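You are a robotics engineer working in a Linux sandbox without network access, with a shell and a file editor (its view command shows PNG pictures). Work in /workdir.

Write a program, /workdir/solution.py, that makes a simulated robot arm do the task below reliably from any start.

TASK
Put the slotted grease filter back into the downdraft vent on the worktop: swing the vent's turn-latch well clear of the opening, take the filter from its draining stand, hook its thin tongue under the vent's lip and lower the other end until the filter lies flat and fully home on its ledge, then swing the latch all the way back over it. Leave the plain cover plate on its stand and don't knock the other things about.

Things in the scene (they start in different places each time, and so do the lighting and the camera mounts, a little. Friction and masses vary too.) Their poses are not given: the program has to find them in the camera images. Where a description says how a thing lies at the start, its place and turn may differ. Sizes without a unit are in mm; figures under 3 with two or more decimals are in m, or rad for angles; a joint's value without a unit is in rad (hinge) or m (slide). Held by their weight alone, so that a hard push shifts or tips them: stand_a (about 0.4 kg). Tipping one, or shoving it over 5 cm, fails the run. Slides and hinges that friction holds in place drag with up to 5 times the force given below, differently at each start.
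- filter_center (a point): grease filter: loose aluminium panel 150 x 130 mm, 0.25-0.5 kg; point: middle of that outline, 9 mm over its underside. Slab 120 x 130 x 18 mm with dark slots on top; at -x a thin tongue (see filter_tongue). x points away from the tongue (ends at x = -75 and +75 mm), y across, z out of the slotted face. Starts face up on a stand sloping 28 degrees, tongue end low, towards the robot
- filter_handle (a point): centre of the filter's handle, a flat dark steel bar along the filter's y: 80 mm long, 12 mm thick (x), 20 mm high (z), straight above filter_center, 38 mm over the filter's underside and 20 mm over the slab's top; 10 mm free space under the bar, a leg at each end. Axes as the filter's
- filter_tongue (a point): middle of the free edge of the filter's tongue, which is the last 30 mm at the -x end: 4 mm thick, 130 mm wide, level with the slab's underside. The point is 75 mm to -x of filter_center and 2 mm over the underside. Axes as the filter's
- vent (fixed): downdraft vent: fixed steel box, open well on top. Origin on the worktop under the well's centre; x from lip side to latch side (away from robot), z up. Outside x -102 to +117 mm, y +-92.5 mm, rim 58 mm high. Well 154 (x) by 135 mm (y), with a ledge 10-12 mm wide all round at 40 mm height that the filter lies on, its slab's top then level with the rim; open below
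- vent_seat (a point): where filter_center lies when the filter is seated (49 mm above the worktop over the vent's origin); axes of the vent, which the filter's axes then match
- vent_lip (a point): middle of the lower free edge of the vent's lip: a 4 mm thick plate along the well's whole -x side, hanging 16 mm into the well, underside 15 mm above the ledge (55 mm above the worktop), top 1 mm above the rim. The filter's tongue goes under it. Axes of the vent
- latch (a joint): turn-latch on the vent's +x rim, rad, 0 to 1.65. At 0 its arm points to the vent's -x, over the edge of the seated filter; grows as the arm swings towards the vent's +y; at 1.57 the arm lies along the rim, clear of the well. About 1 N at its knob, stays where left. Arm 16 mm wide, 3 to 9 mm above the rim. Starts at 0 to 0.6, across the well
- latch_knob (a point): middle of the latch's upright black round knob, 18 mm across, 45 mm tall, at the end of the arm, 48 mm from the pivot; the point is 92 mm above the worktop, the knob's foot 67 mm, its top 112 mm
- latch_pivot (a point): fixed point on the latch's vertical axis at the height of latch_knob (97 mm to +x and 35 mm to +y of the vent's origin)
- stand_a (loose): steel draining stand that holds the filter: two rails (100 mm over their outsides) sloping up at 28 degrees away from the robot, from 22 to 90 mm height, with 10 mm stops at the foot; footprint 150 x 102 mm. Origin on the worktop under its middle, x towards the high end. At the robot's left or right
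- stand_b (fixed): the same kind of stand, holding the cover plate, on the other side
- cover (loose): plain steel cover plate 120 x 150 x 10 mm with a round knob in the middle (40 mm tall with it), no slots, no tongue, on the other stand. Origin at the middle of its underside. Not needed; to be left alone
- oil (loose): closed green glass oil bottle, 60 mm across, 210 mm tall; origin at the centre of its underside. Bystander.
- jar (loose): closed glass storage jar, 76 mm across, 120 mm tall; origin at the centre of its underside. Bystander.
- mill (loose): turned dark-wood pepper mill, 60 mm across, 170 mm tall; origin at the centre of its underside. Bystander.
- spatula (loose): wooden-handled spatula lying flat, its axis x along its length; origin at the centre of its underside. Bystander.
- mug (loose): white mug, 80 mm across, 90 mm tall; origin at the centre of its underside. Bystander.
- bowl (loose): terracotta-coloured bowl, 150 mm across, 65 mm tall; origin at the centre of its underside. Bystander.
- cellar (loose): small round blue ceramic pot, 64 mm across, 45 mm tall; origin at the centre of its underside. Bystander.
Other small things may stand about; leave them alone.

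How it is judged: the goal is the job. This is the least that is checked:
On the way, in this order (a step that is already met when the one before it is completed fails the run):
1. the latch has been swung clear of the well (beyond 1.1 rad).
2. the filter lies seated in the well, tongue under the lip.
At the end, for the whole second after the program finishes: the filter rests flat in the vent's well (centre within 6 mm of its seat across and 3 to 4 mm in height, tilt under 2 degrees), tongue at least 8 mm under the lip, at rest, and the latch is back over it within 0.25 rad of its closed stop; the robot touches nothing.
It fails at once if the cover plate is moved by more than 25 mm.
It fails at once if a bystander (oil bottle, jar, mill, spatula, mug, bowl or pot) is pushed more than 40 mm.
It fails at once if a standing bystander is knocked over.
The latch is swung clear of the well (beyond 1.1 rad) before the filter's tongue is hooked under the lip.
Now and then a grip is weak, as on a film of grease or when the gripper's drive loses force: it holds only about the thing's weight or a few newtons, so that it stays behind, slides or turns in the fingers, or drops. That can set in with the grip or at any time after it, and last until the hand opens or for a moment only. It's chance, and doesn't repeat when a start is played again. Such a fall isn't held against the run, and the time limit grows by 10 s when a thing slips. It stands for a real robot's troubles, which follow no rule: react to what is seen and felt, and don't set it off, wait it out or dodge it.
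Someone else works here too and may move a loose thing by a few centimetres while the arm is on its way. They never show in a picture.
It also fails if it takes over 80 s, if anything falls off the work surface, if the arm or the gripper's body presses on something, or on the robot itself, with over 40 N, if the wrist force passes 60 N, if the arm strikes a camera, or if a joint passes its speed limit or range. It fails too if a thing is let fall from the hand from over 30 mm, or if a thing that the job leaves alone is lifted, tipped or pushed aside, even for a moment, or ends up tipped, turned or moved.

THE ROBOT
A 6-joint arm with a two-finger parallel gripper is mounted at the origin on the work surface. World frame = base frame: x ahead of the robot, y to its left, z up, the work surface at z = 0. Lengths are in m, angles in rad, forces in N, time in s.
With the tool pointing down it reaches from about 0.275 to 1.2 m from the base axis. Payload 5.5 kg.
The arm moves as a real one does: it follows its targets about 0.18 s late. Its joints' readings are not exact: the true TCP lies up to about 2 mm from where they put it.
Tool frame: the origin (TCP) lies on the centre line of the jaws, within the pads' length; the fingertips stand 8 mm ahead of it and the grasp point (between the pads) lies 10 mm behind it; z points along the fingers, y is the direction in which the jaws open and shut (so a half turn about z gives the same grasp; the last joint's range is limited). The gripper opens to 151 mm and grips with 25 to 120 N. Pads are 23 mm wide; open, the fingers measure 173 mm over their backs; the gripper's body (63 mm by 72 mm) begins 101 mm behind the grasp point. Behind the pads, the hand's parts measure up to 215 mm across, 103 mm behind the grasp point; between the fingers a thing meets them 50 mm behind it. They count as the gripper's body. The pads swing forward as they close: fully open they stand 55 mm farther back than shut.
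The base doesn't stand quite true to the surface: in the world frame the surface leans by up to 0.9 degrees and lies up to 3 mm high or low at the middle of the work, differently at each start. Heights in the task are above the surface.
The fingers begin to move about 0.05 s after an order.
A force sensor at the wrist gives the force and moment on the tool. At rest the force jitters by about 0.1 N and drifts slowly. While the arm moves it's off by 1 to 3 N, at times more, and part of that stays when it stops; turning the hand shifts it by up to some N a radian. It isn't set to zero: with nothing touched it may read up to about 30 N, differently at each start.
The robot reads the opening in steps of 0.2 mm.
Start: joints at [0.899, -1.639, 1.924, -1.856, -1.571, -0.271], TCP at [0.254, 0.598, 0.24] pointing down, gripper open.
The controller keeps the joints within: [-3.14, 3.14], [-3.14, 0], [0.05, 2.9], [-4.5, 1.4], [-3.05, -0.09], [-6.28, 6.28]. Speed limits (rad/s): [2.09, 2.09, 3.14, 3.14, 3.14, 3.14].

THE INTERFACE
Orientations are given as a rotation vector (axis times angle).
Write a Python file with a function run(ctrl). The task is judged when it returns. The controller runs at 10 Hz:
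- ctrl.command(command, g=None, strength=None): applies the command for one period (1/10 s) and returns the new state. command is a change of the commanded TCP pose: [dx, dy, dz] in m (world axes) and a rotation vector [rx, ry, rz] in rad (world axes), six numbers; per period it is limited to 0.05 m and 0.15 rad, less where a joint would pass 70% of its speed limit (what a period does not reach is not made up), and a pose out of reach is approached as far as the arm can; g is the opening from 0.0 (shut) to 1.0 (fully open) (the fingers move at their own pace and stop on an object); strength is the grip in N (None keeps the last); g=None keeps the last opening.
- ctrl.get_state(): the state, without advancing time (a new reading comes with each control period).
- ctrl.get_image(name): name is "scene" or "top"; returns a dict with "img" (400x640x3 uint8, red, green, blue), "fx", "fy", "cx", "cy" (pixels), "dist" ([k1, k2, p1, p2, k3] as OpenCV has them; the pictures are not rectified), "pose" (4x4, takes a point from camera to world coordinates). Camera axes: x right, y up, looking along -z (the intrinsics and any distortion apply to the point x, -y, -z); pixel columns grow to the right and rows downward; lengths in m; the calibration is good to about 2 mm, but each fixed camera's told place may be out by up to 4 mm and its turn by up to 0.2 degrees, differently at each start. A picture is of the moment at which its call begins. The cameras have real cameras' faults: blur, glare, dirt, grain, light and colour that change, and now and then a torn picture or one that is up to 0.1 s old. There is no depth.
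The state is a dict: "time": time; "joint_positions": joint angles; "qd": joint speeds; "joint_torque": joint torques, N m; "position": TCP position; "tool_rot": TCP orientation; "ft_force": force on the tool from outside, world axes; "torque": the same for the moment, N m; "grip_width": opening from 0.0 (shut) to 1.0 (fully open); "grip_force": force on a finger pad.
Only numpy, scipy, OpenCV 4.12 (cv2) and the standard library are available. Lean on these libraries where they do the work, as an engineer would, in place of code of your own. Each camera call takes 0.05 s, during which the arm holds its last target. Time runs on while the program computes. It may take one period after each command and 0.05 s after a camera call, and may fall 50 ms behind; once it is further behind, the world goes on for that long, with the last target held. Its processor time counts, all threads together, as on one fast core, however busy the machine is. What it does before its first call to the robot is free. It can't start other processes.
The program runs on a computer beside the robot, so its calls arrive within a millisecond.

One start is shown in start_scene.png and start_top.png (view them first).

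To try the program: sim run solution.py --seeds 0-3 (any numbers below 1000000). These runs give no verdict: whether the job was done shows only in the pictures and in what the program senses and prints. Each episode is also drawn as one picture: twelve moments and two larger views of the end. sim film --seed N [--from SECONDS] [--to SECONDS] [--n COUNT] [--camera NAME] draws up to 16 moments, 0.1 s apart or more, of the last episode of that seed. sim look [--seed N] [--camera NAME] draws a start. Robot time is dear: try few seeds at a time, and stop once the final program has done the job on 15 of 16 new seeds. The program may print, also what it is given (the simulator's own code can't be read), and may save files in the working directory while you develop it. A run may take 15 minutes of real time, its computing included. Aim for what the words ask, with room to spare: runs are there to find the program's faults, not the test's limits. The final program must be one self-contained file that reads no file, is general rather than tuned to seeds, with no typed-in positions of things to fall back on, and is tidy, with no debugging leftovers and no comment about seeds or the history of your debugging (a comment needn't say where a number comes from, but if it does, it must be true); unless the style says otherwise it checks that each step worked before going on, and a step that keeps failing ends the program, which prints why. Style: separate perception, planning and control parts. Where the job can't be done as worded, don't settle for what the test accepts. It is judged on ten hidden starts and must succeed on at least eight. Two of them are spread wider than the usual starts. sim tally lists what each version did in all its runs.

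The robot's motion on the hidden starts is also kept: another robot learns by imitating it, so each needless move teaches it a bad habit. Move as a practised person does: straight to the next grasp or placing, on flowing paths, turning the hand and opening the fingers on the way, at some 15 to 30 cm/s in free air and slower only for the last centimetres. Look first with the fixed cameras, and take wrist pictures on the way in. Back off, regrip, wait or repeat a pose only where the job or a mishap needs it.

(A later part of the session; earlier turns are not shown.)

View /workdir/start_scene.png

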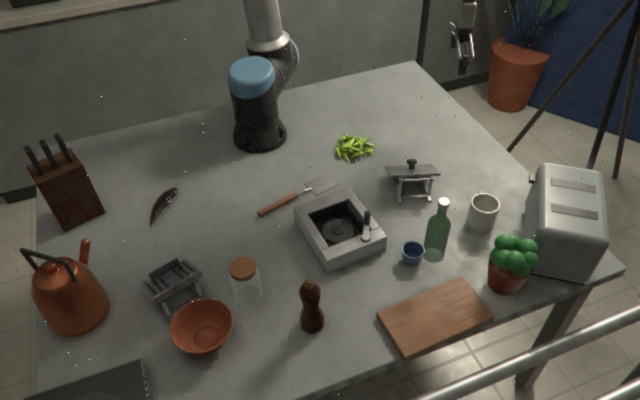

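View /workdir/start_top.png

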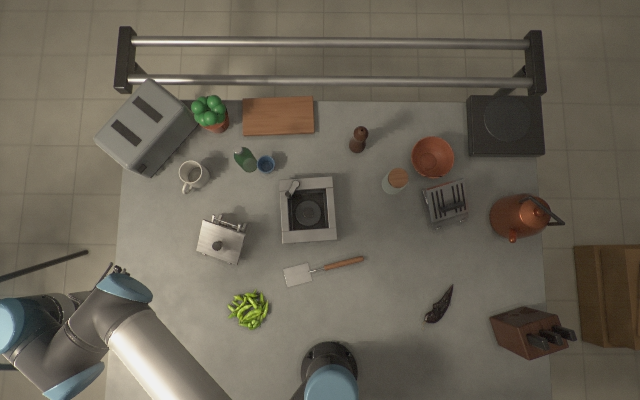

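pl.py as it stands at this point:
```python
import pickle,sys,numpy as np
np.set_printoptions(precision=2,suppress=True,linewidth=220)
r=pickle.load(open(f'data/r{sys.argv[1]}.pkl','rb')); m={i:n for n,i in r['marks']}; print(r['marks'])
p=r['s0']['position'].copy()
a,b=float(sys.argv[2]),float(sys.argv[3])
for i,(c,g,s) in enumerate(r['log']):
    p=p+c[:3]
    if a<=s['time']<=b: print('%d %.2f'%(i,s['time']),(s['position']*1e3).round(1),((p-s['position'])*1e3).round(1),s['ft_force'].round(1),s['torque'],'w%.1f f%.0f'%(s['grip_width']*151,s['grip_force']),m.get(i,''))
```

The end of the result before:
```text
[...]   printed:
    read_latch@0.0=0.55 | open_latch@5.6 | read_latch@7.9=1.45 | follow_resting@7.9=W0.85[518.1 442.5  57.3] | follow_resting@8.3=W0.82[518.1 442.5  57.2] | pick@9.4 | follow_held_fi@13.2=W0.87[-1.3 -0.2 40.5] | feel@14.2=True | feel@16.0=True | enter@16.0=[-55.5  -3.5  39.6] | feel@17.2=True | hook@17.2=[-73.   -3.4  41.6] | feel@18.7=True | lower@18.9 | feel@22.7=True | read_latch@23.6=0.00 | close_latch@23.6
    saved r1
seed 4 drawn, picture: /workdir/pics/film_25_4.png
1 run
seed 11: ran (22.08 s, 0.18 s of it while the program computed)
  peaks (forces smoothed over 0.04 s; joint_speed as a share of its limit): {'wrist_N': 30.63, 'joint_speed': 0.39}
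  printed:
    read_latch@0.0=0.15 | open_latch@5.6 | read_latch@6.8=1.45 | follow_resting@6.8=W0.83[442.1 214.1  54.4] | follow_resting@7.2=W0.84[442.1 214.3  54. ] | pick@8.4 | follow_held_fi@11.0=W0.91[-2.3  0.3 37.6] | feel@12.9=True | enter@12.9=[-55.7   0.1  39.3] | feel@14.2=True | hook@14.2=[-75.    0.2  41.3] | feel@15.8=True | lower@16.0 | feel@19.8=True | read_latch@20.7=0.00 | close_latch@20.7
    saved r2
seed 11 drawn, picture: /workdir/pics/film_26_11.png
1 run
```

View /workdir/pics/film_25_4.png

```bash
cd /workdir; python3 pl.py 1 8.7 9.9;  python3 pl.py 1 13 19.2 | tail -n +2; python3 pl.py 2 7.9 8.9; python3 pl.py 2 15 20.8|tail -n +2
```

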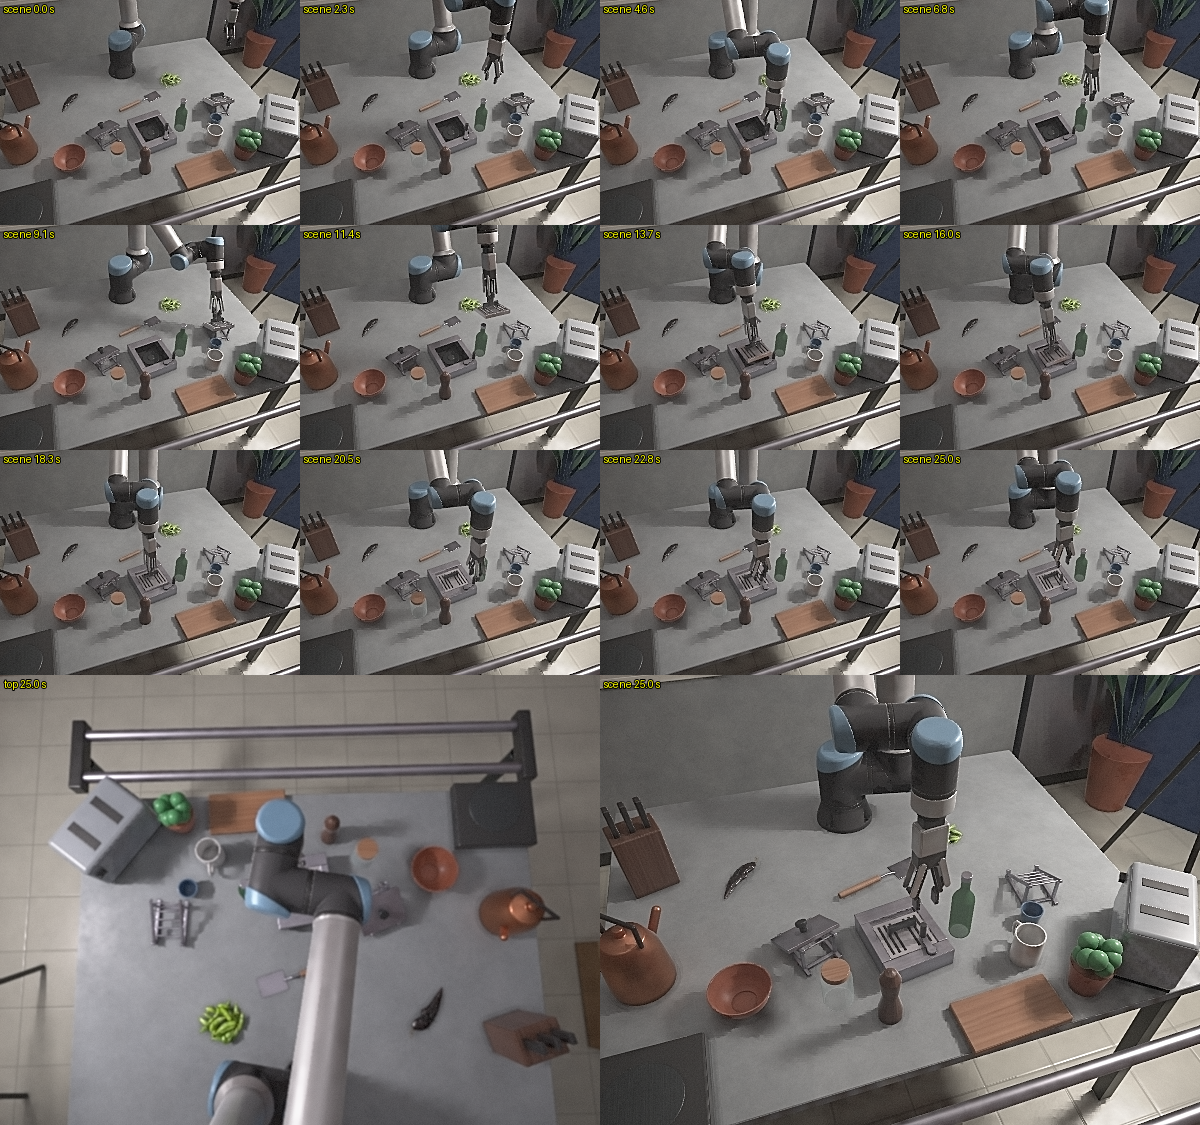

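```text
[('read_latch', 0), ('open_latch', 0), ('pick', 51), ('read_latch', 73), ('follow_resting_filter', 73), ('follow_resting_filter', 76), ('follow_held_filter', 125), ('enter', 125), ('feel', 127), ('feel', 137), ('hook', 152), ('feel', 155), ('lower', 164), ('feel', 164), ('close_latch', 181), ('feel', 210), ('read_latch', 227)]
79 8.71 [486.8 444.1 118.8] [  6.7  -0.4 -13.4] [-16.9  -1.4  -5.6] [ 0.09  1.97 -0.22] w40.0 f0 
80 8.81 [490.8 443.8 111. ] [  6.6  -0.4 -13.1] [-16.8  -1.8  -5.6] [ 0.08  1.96 -0.21] w40.0 f0 
81 8.91 [494.6 443.7 103.5] [  5.7  -0.3 -11.2] [-16.5  -1.2  -5.6] [ 0.08  1.97 -0.21] w40.0 f0 
82 9.01 [497.8 443.5  97. ] [ 4.3 -0.3 -8.4] [-16.9  -1.9  -6.2] [ 0.1   1.97 -0.21] w40.0 f0 
83 9.11 [500.4 443.3  92.1] [ 2.8 -0.1 -5.5] [-16.6  -1.9  -5.4] [ 0.09  1.96 -0.21] w40.0 f0 
84 9.21 [501.9 443.2  88.9] [ 1.2  0.  -2.2] [-16.7  -1.4  -5.4] [ 0.09  1.96 -0.21] w33.5 f0 
85 9.31 [502.9 443.2  87.6] [ 0.2 -0.  -1. ] [-10.6  -4.7   8.6] [-0.96 -2.89 -0.54] w17.9 f6 
86 9.41 [504.5 443.9  88.9] [-1.4 -0.8 -2.3] [-21.1  -2.9  13.6] [-0.64  0.17 -0.53] w6.0 f95 
87 9.51 [504.6 443.9  89. ] [-1.4 -0.7  1.4] [-13.9  -0.6   4.3] [ 0.28 -0.79 -0.03] w6.0 f93 
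88 9.61 [503.4 443.4  89.5] [-0.3 -0.2  8.4] [-16.4  -2.2 -10.5] [ 0.09  2.59 -0.2 ] w6.0 f93 
89 9.71 [502.6 442.9  93.6] [ 0.5  0.3 16.8] [-17.   -2.  -10.6] [ 0.11  2.95 -0.22] w6.0 f93 
90 9.81 [502.6 442.8 102.7] [ 0.6  0.3 25.2] [-16.4  -2.4 -11.1] [ 0.12  2.93 -0.22] w5.5 f87 
122 13.01 [611.6  15.7 150.4] [  0.4  -0.2 -13.8] [-16.2  -1.8 -10.1] [-0.22  1.87 -0.16] w5.5 f87 
123 13.11 [611.5  15.7 142. ] [ 0.5 -0.1 -5.4] [-16.5  -1.7 -11.2] [-0.23  1.87 -0.15] w5.5 f87 
124 13.21 [611.4  15.7 138.1] [ 0.6 -0.2 -1.4] [-16.2  -1.5 -10.1] [-0.2   1.83 -0.15] w5.5 f87 
125 13.41 [611.7  15.6 136.3] [ 0.6 -0.3 -1.2] [-16.4  -1.6  -9.1] [-0.2   1.78 -0.14] w5.5 f87 enter
126 13.51 [611.8  15.5 135.3] [ 0.9 -0.6 -3.2] [-16.5  -1.8  -9.2] [-0.2   1.79 -0.14] w5.5 f87 
127 13.61 [612.1  15.3 133.2] [ 0.9 -0.7 -4.7] [-16.5  -1.6  -9.6] [-0.21  1.78 -0.14] w5.5 f87 feel
128 13.71 [612.3  15.  130.3] [ 0.7 -0.8 -5.9] [-16.7  -1.6  -9.4] [-0.23  1.8  -0.15] w5.5 f87 
129 13.81 [612.5  14.6 126.7] [ 0.3 -0.7 -5.5] [-16.4  -2.2  -9.9] [-0.25  1.8  -0.15] w5.5 f87 
130 13.91 [612.4  14.4 123.2] [-0.2 -0.5 -4.3] [-16.5  -1.9 -10. ] [-0.25  1.82 -0.15] w5.5 f87 
131 14.01 [612.1  14.2 120.4] [-0.4 -0.4 -3.7] [-16.5  -1.6  -9.1] [-0.25  1.81 -0.15] w5.5 f87 
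132 14.11 [611.6  14.  117.9] [-0.5 -0.3 -3.4] [-16.1  -1.6  -9.9] [-0.26  1.82 -0.15] w5.5 f87 
133 14.21 [611.2  13.9 115.8] [-0.7 -0.2 -3.6] [-15.9  -2.1  -4.6] [-0.01  1.41 -0.2 ] w5.5 f88 
134 14.31 [611.3  13.7 114.5] [-0.   0.1  1.3] [-15.5  -2.1  -1.4] [ 0.2   1.12 -0.25] w5.7 f89 
135 14.41 [611.1  13.9 114.9] [ 0.5 -0.4  2. ] [-16.8  -1.1  -3.7] [ 0.47  1.86 -0.09] w5.5 f89 
136 14.51 [611.2  13.6 115.9] [ 1.1 -1.   3.2] [-16.7  -1.8  -6.8] [ 0.05  1.89 -0.12] w5.5 f88 
137 14.61 [611.5  13.2 117.3] [ 1.4 -1.3  3.4] [-16.5  -2.   -9.4] [-0.24  1.83 -0.14] w5.5 f87 feel
138 14.71 [612.1  12.5 119. ] [ 1.3 -1.5  2.8] [-16.7  -1.7  -9.8] [-0.24  1.8  -0.15] w5.5 f87 
139 14.81 [612.6  11.8 120.3] [ 0.7 -1.2  0.9] [-16.6  -2.2  -9.3] [-0.26  1.79 -0.15] w5.5 f87 
140 14.91 [612.8  11.  120.6] [-0.1 -0.6 -1.6] [-16.4  -2.1  -9.8] [-0.26  1.78 -0.15] w5.5 f87 
141 15.01 [612.5  10.7 119.4] [-0.4 -0.4 -2.7] [-16.5  -2.1  -9.5] [-0.26  1.79 -0.15] w5.5 f87 
142 15.11 [612.1  10.6 117.6] [-0.5 -0.3 -3.2] [-16.7  -2.   -9.9] [-0.26  1.81 -0.16] w5.5 f87 
143 15.21 [611.5  10.5 115.5] [-0.5 -0.3 -3.3] [-16.2  -1.9  -9.7] [-0.25  1.82 -0.14] w5.5 f87 
144 15.31 [611.   10.4 113.3] [-0.5 -0.3 -3.3] [-16.1  -1.9 -10. ] [-0.25  1.82 -0.15] w5.5 f87 
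145 15.41 [610.4  10.3 111.1] [-0.6 -0.3 -3.4] [-16.7  -2.   -9.4] [-0.25  1.82 -0.14] w5.5 f87 
146 15.51 [609.8  10.1 108.9] [-0.6 -0.2 -3.4] [-16.5  -2.   -9.9] [-0.25  1.81 -0.15] w5.5 f87 
147 15.61 [609.2  10.1 106.6] [-0.6 -0.3 -3.4] [-16.5  -1.8  -9.5] [-0.25  1.82 -0.16] w5.5 f87 
148 15.71 [608.7  10.  104.4] [-0.6 -0.3 -3.4] [-16.7  -2.3  -9.4] [-0.26  1.82 -0.15] w5.5 f87 
149 15.81 [608.1   9.9 102.1] [-0.6 -0.3 -3.4] [-16.9  -1.9  -9.3] [-0.25  1.83 -0.15] w5.5 f87 
150 15.91 [607.5   9.9  99.9] [-0.6 -0.3 -3.4] [-16.7  -1.8  -9.2] [-0.15  1.73 -0.1 ] w5.5 f87 
151 16.01 [607.5   9.6  98.2] [-1.1 -0.1 -4. ] [-15.3  -1.2   0.1] [ 0.16  0.93 -0.09] w5.7 f90 
152 16.11 [607.8   9.4  97.3] [-0.8  0.2  1.4] [-14.8  -0.2   5.7] [ 0.51  0.55 -0.05] w5.7 f92 hook
153 16.21 [607.4   9.4  97.9] [-1.7 -0.   1.3] [-17.2  -1.3   0.3] [-0.01  1.48 -0.13] w5.7 f91 
154 16.31 [606.5   9.3  98.8] [-2.9 -0.2  0.9] [-15.6  -2.1  -4.2] [-0.2   1.16 -0.16] w5.5 f88 
155 16.41 [604.7   9.2  99.3] [-3.7 -0.5  1. ] [-16.2  -1.7  -7. ] [-0.27  1.51 -0.15] w5.5 f88 feel
156 16.51 [602.4   9.   99.5] [-3.9 -0.7  0.8] [-16.4  -1.7  -8.6] [-0.28  1.7  -0.14] w5.5 f87 
157 16.61 [599.9   8.7  99.8] [-3.8 -0.7  0.6] [-15.9  -2.4  -9.3] [-0.26  1.77 -0.14] w5.5 f87 
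158 16.71 [597.5   8.4  99.8] [-3.3 -0.6  0.5] [-16.2  -2.1  -9.2] [-0.27  1.79 -0.14] w5.5 f87 
159 16.81 [595.3   8.1  99.9] [-3.1 -0.6  0.5] [-16.7  -2.   -9.1] [-0.27  1.79 -0.14] w5.5 f87 
160 16.91 [593.2   7.8  99.9] [-3.  -0.6  0.5] [-16.6  -2.1  -9.2] [-0.26  1.79 -0.15] w5.5 f87 
161 17.01 [591.2   7.5  99.9] [-3.  -0.6  0.5] [-16.4  -2.   -9.1] [-0.26  1.78 -0.15] w5.5 f87 
162 17.11 [589.2   7.2 100. ] [-3.  -0.6  0.5] [-16.7  -1.9  -9.3] [-0.26  1.79 -0.14] w5.5 f87 
163 17.21 [587.7   7.  100.3] [-3.4 -0.6  0.1] [-11.7  -0.2  -7.3] [ 0.42 -0.36  0.14] w5.5 f87 
164 17.31 [586.8   6.8 100.9] [ 1.5  0.3 -0.6] [-8.9  0.7 -7. ] [ 0.8  -1.78  0.28] w5.5 f87 feel
165 17.41 [587.3   6.9 100.7] [ 1.9  0.3 -0.7] [-12.3  -1.9  -8.9] [-0.18 -0.09  0.06] w5.5 f87 
166 17.51 [588.2   7.1 100. ] [ 2.4  0.3 -0.9] [-14.8  -1.8  -8.8] [-0.32  1.07 -0.06] w5.5 f87 
167 17.61 [589.3   7.4  99.1] [ 3.   0.3 -1.3] [-16.6  -2.   -8.9] [-0.28  1.79 -0.14] w5.5 f87 
168 17.71 [590.7   7.6  98.1] [ 3.1  0.2 -1.9] [-16.6  -1.7  -9.2] [-0.26  1.74 -0.15] w5.5 f87 
169 17.81 [592.2   7.7  96.7] [ 2.9  0.3 -2.3] [-16.5  -2.   -8.7] [-0.23  1.6  -0.14] w5.5 f87 
170 17.91 [593.7   7.9  95.1] [ 2.7  0.3 -2.5] [-16.8  -1.2  -9.6] [-0.21  1.48 -0.14] w5.5 f87 
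171 18.01 [595.    8.1  93.4] [ 2.7  0.2 -2.6] [-16.2  -2.1  -9.4] [-0.19  1.36 -0.15] w5.5 f87 
172 18.11 [596.4   8.3  91.6] [ 2.6  0.2 -2.7] [-15.8  -1.8  -9.2] [-0.17  1.21 -0.15] w5.5 f87 
173 18.21 [597.6   8.5  89.8] [ 2.4  0.2 -2.6] [-16.7  -2.4  -9.6] [-0.15  1.09 -0.15] w5.5 f87 
174 18.31 [598.8   8.7  88.1] [ 2.2  0.1 -2.5] [-16.5  -2.3 -10.1] [-0.13  0.95 -0.15] w5.5 f87 
175 18.41 [599.9   8.8  86.4] [ 1.9  0.1 -2.3] [-16.9  -2.3  -8.9] [-0.11  0.85 -0.15] w5.5 f87 
176 18.51 [600.8   8.9  84.9] [ 1.5  0.1 -2. ] [-15.9  -2.1  -9.3] [-0.1   0.72 -0.15] w5.5 f87 
177 18.61 [601.5   9.   83.6] [ 1.2  0.  -1.8] [-17.   -2.   -9.2] [-0.12  0.89 -0.12] w5.5 f87 
178 18.71 [602.1   9.   82.5] [ 0.8 -0.  -1.7] [-22.3  -2.3   6.1] [-0.22  2.96  0.05] w5.5 f88 
179 18.81 [602.4   8.9  81.7] [-0.3  0.1  0.7] [-18.6  -2.2  -7.9] [-0.34  1.52 -0.05] w11.9 f4 
180 18.91 [602.4   9.   81.9] [-0.4  0.   0.6] [-16.4  -2.   -4.8] [-0.05  0.54 -0.15] w27.8 f0 
181 19.01 [602.2   9.1  82.6] [-0.1 -0.   4.9] [-16.4  -1.9  -5.6] [-0.06  0.56 -0.15] w39.7 f0 close_latch
182 19.11 [601.9   9.1  85.5] [ 0.1 -0.1 12.1] [-16.5  -2.1  -6.7] [-0.06  0.56 -0.16] w40.0 f0 
[('read_latch', 0), ('open_latch', 0), ('pick', 51), ('read_latch', 63), ('follow_resting_filter', 63), ('follow_resting_filter', 66), ('follow_held_filter', 103), ('enter', 103), ('feel', 106), ('hook', 121), ('feel', 124), ('lower', 134), ('feel', 134), ('close_latch', 152), ('feel', 181), ('read_latch', 198)]
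72 7.98 [421.4 215.   93.5] [ 4.4 -0.1 -8.5] [-12.4   9.4  -8.9] [ 0.11  1.44 -0.13] w40.0 f0 
73 8.08 [423.9 214.9  88.5] [ 2.9  0.  -5.3] [-12.3   9.   -9.1] [ 0.11  1.43 -0.13] w40.0 f0 
74 8.18 [425.5 214.9  85.4] [ 1.2  0.  -2.2] [-12.    9.   -9.2] [ 0.11  1.43 -0.13] w33.5 f0 
75 8.28 [426.7 214.8  84.4] [ 0.1  0.1 -1.2] [-5.2  6.3  9.2] [-0.63 -3.82 -0.32] w17.9 f6 
76 8.38 [429.2 215.2  86.6] [-2.5 -0.3 -3.4] [-20.3   8.   20.4] [-0.48 -0.94 -0.3 ] w5.7 f90 
77 8.48 [429.2 215.2  86.6] [-2.5 -0.3  0.3] [-7.3  9.9  6.8] [ 0.15 -3.19  0.09] w5.7 f89 
78 8.58 [428.  215.   87.2] [-1.3 -0.1  7.3] [-10.7   9.4  -9.9] [ 0.09  0.9  -0.07] w5.7 f88 
79 8.68 [426.4 214.8  90.3] [ 0.4  0.1 16.9] [-12.6   9.1 -14. ] [ 0.11  2.39 -0.15] w5.7 f88 
80 8.78 [426.3 214.8  99.4] [ 0.4  0.1 25.7] [-12.6   9.1 -13.1] [ 0.13  2.29 -0.13] w5.7 f88 
81 8.88 [426.6 214.9 113.5] [ 0.2  0.1 31.1] [-12.    8.1 -13.1] [ 0.13  2.24 -0.13] w5.7 f88 
142 15.08 [560.7 -54.2  86.7] [ 2.4  0.6 -2.7] [-12.2   8.7 -11.9] [-0.2   0.6  -0.07] w5.7 f88 
143 15.18 [561.9 -53.8  84.9] [ 2.2  0.5 -2.6] [-12.2   8.9 -12.1] [-0.17  0.49 -0.06] w5.7 f88 
144 15.28 [563.  -53.5  83.2] [ 2.   0.5 -2.5] [-12.    8.7 -12.1] [-0.12  0.37 -0.05] w5.7 f88 
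145 15.38 [564.  -53.2  81.5] [ 1.8  0.4 -2.3] [-12.1   9.1 -12.3] [-0.09  0.26 -0.06] w5.7 f88 
146 15.48 [564.8 -52.9  80. ] [ 1.4  0.3 -2. ] [-12.    8.8 -12.5] [-0.05  0.17 -0.05] w5.7 f88 
147 15.58 [565.5 -52.6  78.6] [ 1.1  0.2 -1.8] [-11.6   9.3 -12. ] [-0.01  0.09 -0.05] w5.7 f88 
148 15.68 [565.9 -52.5  77.4] [ 0.8  0.1 -1.7] [-11.1   9.1 -12.1] [-0.01  0.04 -0.05] w5.7 f88 
149 15.78 [566.3 -52.4  76.4] [ 0.4  0.  -1.6] [-15.9   9.7   0. ] [ 0.31  1.41 -0.05] w5.7 f89 
150 15.88 [566.8 -52.6  75.9] [-0.5  0.1  0.5] [-11.2   8.6  -9.5] [ 0.09 -0.21 -0.05] w12.2 f3 
151 15.98 [566.5 -52.5  75.8] [-0.2  0.1  0.5] [-11.8   9.2  -8.3] [ 0.03  0.01 -0.06] w28.1 f0 
152 16.08 [566.3 -52.4  76.5] [ 0.  -0.   5.5] [-11.9   9.1  -8.9] [ 0.04  0.02 -0.05] w39.7 f0 close_latch
153 16.18 [566.1 -52.4  79.6] [ 0.2 -0.  13.4] [-11.4   9.3  -9.3] [ 0.04  0.02 -0.04] w40.0 f0 
154 16.28 [566.1 -52.5  87.3] [ 0.2  0.  22.4] [-11.3   8.4  -9.7] [ 0.04  0.02 -0.05] w40.0 f0 
155 16.38 [566.5 -52.1  99.7] [ 2.7  5.1 26.6] [-11.6   8.3  -9.3] [-0.08  0.07 -0.05] w40.0 f0 
156 16.48 [568.4 -49.1 114.5] [ 6.6 13.2 22.9] [-13.1   7.7  -7.9] [-0.12  0.08 -0.05] w40.0 f0 
157 16.58 [572.7 -41.6 127.7] [11.1 22.3 15.3] [-11.8   7.6  -8. ] [-0.14  0.09 -0.05] w40.0 f0 
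158 16.68 [579.5 -28.9 136.6] [15.9 31.7  6.4] [-12.7   8.1  -7.2] [-0.14  0.11 -0.05] w40.0 f0 
159 16.78 [588.8 -11.3 140.8] [18.1 36.2  2.2] [-13.    7.9  -8.4] [-0.05  0.06 -0.05] w40.0 f0 
160 16.93 [602.6  15.3 142.6] [13.1 26.2 -0.9] [-11.5   9.2  -8.2] [ 0.06  0.02 -0.03] w40.0 f0 
161 17.08 [612.4  34.6 141.8] [ 9.1 17.9 -3.4] [-12.    8.7  -8.7] [ 0.07  0.   -0.04] w40.0 f0 
162 17.18 [617.6  44.5 139.9] [ 6.8 13.5 -6.8] [-11.4   8.4  -8.6] [ 0.13 -0.03 -0.04] w40.0 f0 
163 17.28 [621.6  52.  136.1] [  2.8   5.9 -10.3] [-11.7   9.4  -7.8] [ 0.19 -0.08 -0.03] w40.0 f0 
164 17.38 [623.4  55.8 130.2] [  0.9   2.2 -12.4] [-12.    9.3  -8.4] [ 0.13 -0.03 -0.03] w40.0 f0 
165 17.48 [624.1  57.2 123.1] [  0.2   0.8 -13.3] [-11.8   8.9  -8.3] [ 0.08 -0.   -0.02] w40.0 f0 
166 17.58 [624.3  57.7 115.5] [  0.1   0.2 -11.7] [-11.4   9.3  -8.3] [ 0.06  0.   -0.03] w40.0 f0 
167 17.68 [624.   57.6 108.6] [-3.  -1.3 -8.9] [-10.9   8.1  -8.7] [ 0.06 -0.05 -0.03] w40.0 f0 
168 17.78 [622.3  56.8 103.4] [-5.4 -3.1 -5.6] [-11.2   9.1  -8.3] [ 0.09 -0.03 -0.03] w40.0 f0 
169 17.88 [619.1  54.9 100. ] [-7.3 -4.9 -2.2] [-11.5   8.6  -8. ] [ 0.08 -0.03 -0.04] w40.0 f0 
170 17.98 [614.9  52.   98.6] [-8.8 -6.8 -0.8] [-9.8 11.5 -7.1] [ 1.18 -0.73  0.01] w40.0 f1 
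171 18.08 [610.3  48.4  98.3] [-7.2 -7.7 -0.4] [-11.3  12.6  -7. ] [ 1.55 -0.45  0.04] w40.0 f2 
172 18.18 [606.2  44.1  98.1] [-5.6 -8.1 -0.2] [-11.   11.8  -7. ] [ 1.47 -0.3   0.06] w40.0 f1 
173 18.28 [603.   39.6  98. ] [-4.5 -8.5 -0.1] [-12.2  12.   -7.9] [ 1.45 -0.16  0.06] w40.0 f1 
174 18.38 [600.4  34.7  98. ] [-3.4 -8.9 -0. ] [-12.4  12.   -7.5] [ 1.44 -0.02  0.08] w40.0 f1 
175 18.48 [598.4  29.7  97.9] [-2.3 -9.2  0. ] [-12.3  12.1  -7.4] [1.44 0.15 0.08] w40.0 f1 
176 18.58 [597.1  24.5  97.9] [-1.3 -9.4  0.1] [-13.8  12.5  -6.9] [1.41 0.33 0.11] w40.0 f1 
177 18.68 [596.3  19.2  97.9] [-0.3 -9.5  0.1] [-13.9  11.7  -7.5] [1.39 0.5  0.13] w40.0 f1 
178 18.78 [596.1  13.9  97.9] [ 0.8 -9.5  0.1] [-14.1  11.6  -6.7] [1.33 0.67 0.13] w40.0 f1 
179 18.88 [596.4   8.6  97.9] [ 1.9 -9.3  0.2] [-13.8  11.1  -6.9] [1.25 0.84 0.14] w40.0 f1 
180 18.98 [597.3   3.4  97.9] [ 2.3 -8.   0.2] [-14.9  10.8  -7. ] [1.12 0.97 0.16] w40.0 f1 
181 19.08 [598.4  -1.1  97.9] [ 2.1 -6.1  0.2] [-14.3  10.6  -7.5] [0.94 0.94 0.17] w40.0 f1 feel
182 19.18 [599.5  -4.5  97.9] [ 1.8 -4.3  0.2] [-13.6  10.4  -7.7] [0.79 0.6  0.15] w40.0 f1 
183 19.28 [600.5  -6.9  97.9] [ 1.3 -2.7  0.2] [-13.    9.9  -8.6] [0.71 0.34 0.15] w40.0 f1 
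184 19.38 [601.2  -8.5  98. ] [ 1.3 -2.3  0.2] [-13.    9.9  -9.3] [0.68 0.25 0.14] w40.0 f1 
185 19.48 [601.9  -9.8  98. ] [ 1.7 -2.7  0.2] [-13.4   9.6  -8.7] [0.69 0.35 0.14] w40.0 f1 
186 19.58 [602.7 -11.3  97.9] [ 1.9 -2.8  0.2] [-13.7   9.4  -8.4] [0.66 0.56 0.16] w40.0 f1 
187 19.68 [603.7 -12.8  97.9] [ 2.1 -2.8  0.2] [-14.1   9.1  -8. ] [0.63 0.8  0.16] w40.0 f1 
188 19.78 [604.6 -13.6  97.8] [ 2.4 -3.6  0.3] [-17.7  22.7  -1.3] [6.   2.33 0.13] w40.0 f8 
189 19.88 [605.2 -13.7  97.9] [-1.1  1.6  4.3] [-16.2  28.3  -5.6] [8.14 1.65 0.03] w40.0 f11 
190 19.98 [604.2 -12.8  99.8] [-1.2  3.9 11.2] [-13.3  10.4 -13.1] [1.01 0.34 0.14] w40.0 f2 
191 20.08 [603.6 -10.9 106.5] [-1.7  5.2 18.1] [-12.8   7.1  -9.8] [-0.1   0.    0.15] w40.0 f0 
192 20.18 [602.6  -8.  116.8] [-1.8  5.5 26. ] [-12.3   7.   -8.9] [-0.07  0.03  0.15] w40.0 f0 
193 20.28 [601.8  -5.  131.6] [-1.5  4.  30. ] [-12.5   7.8  -8. ] [-0.04  0.03  0.15] w40.0 f0 
194 20.38 [601.2  -2.8 148.4] [-0.9  1.8 27.3] [-11.9   6.8  -7.5] [-0.03  0.03  0.14] w40.0 f0 
195 20.48 [601.   -1.7 164.1] [-0.7  0.8 21.1] [-12.2   8.2  -7.5] [-0.04  0.03  0.14] w40.0 f0 
196 20.58 [600.8  -1.3 176.4] [-0.5  0.3 13.6] [-11.9   7.4  -8.3] [-0.06  0.02  0.14] w40.0 f0 
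197 20.68 [600.7  -1.1 184.4] [-0.4  0.2  5.6] [-12.1   7.8  -7.9] [-0.07  0.02  0.15] w40.0 f0
```

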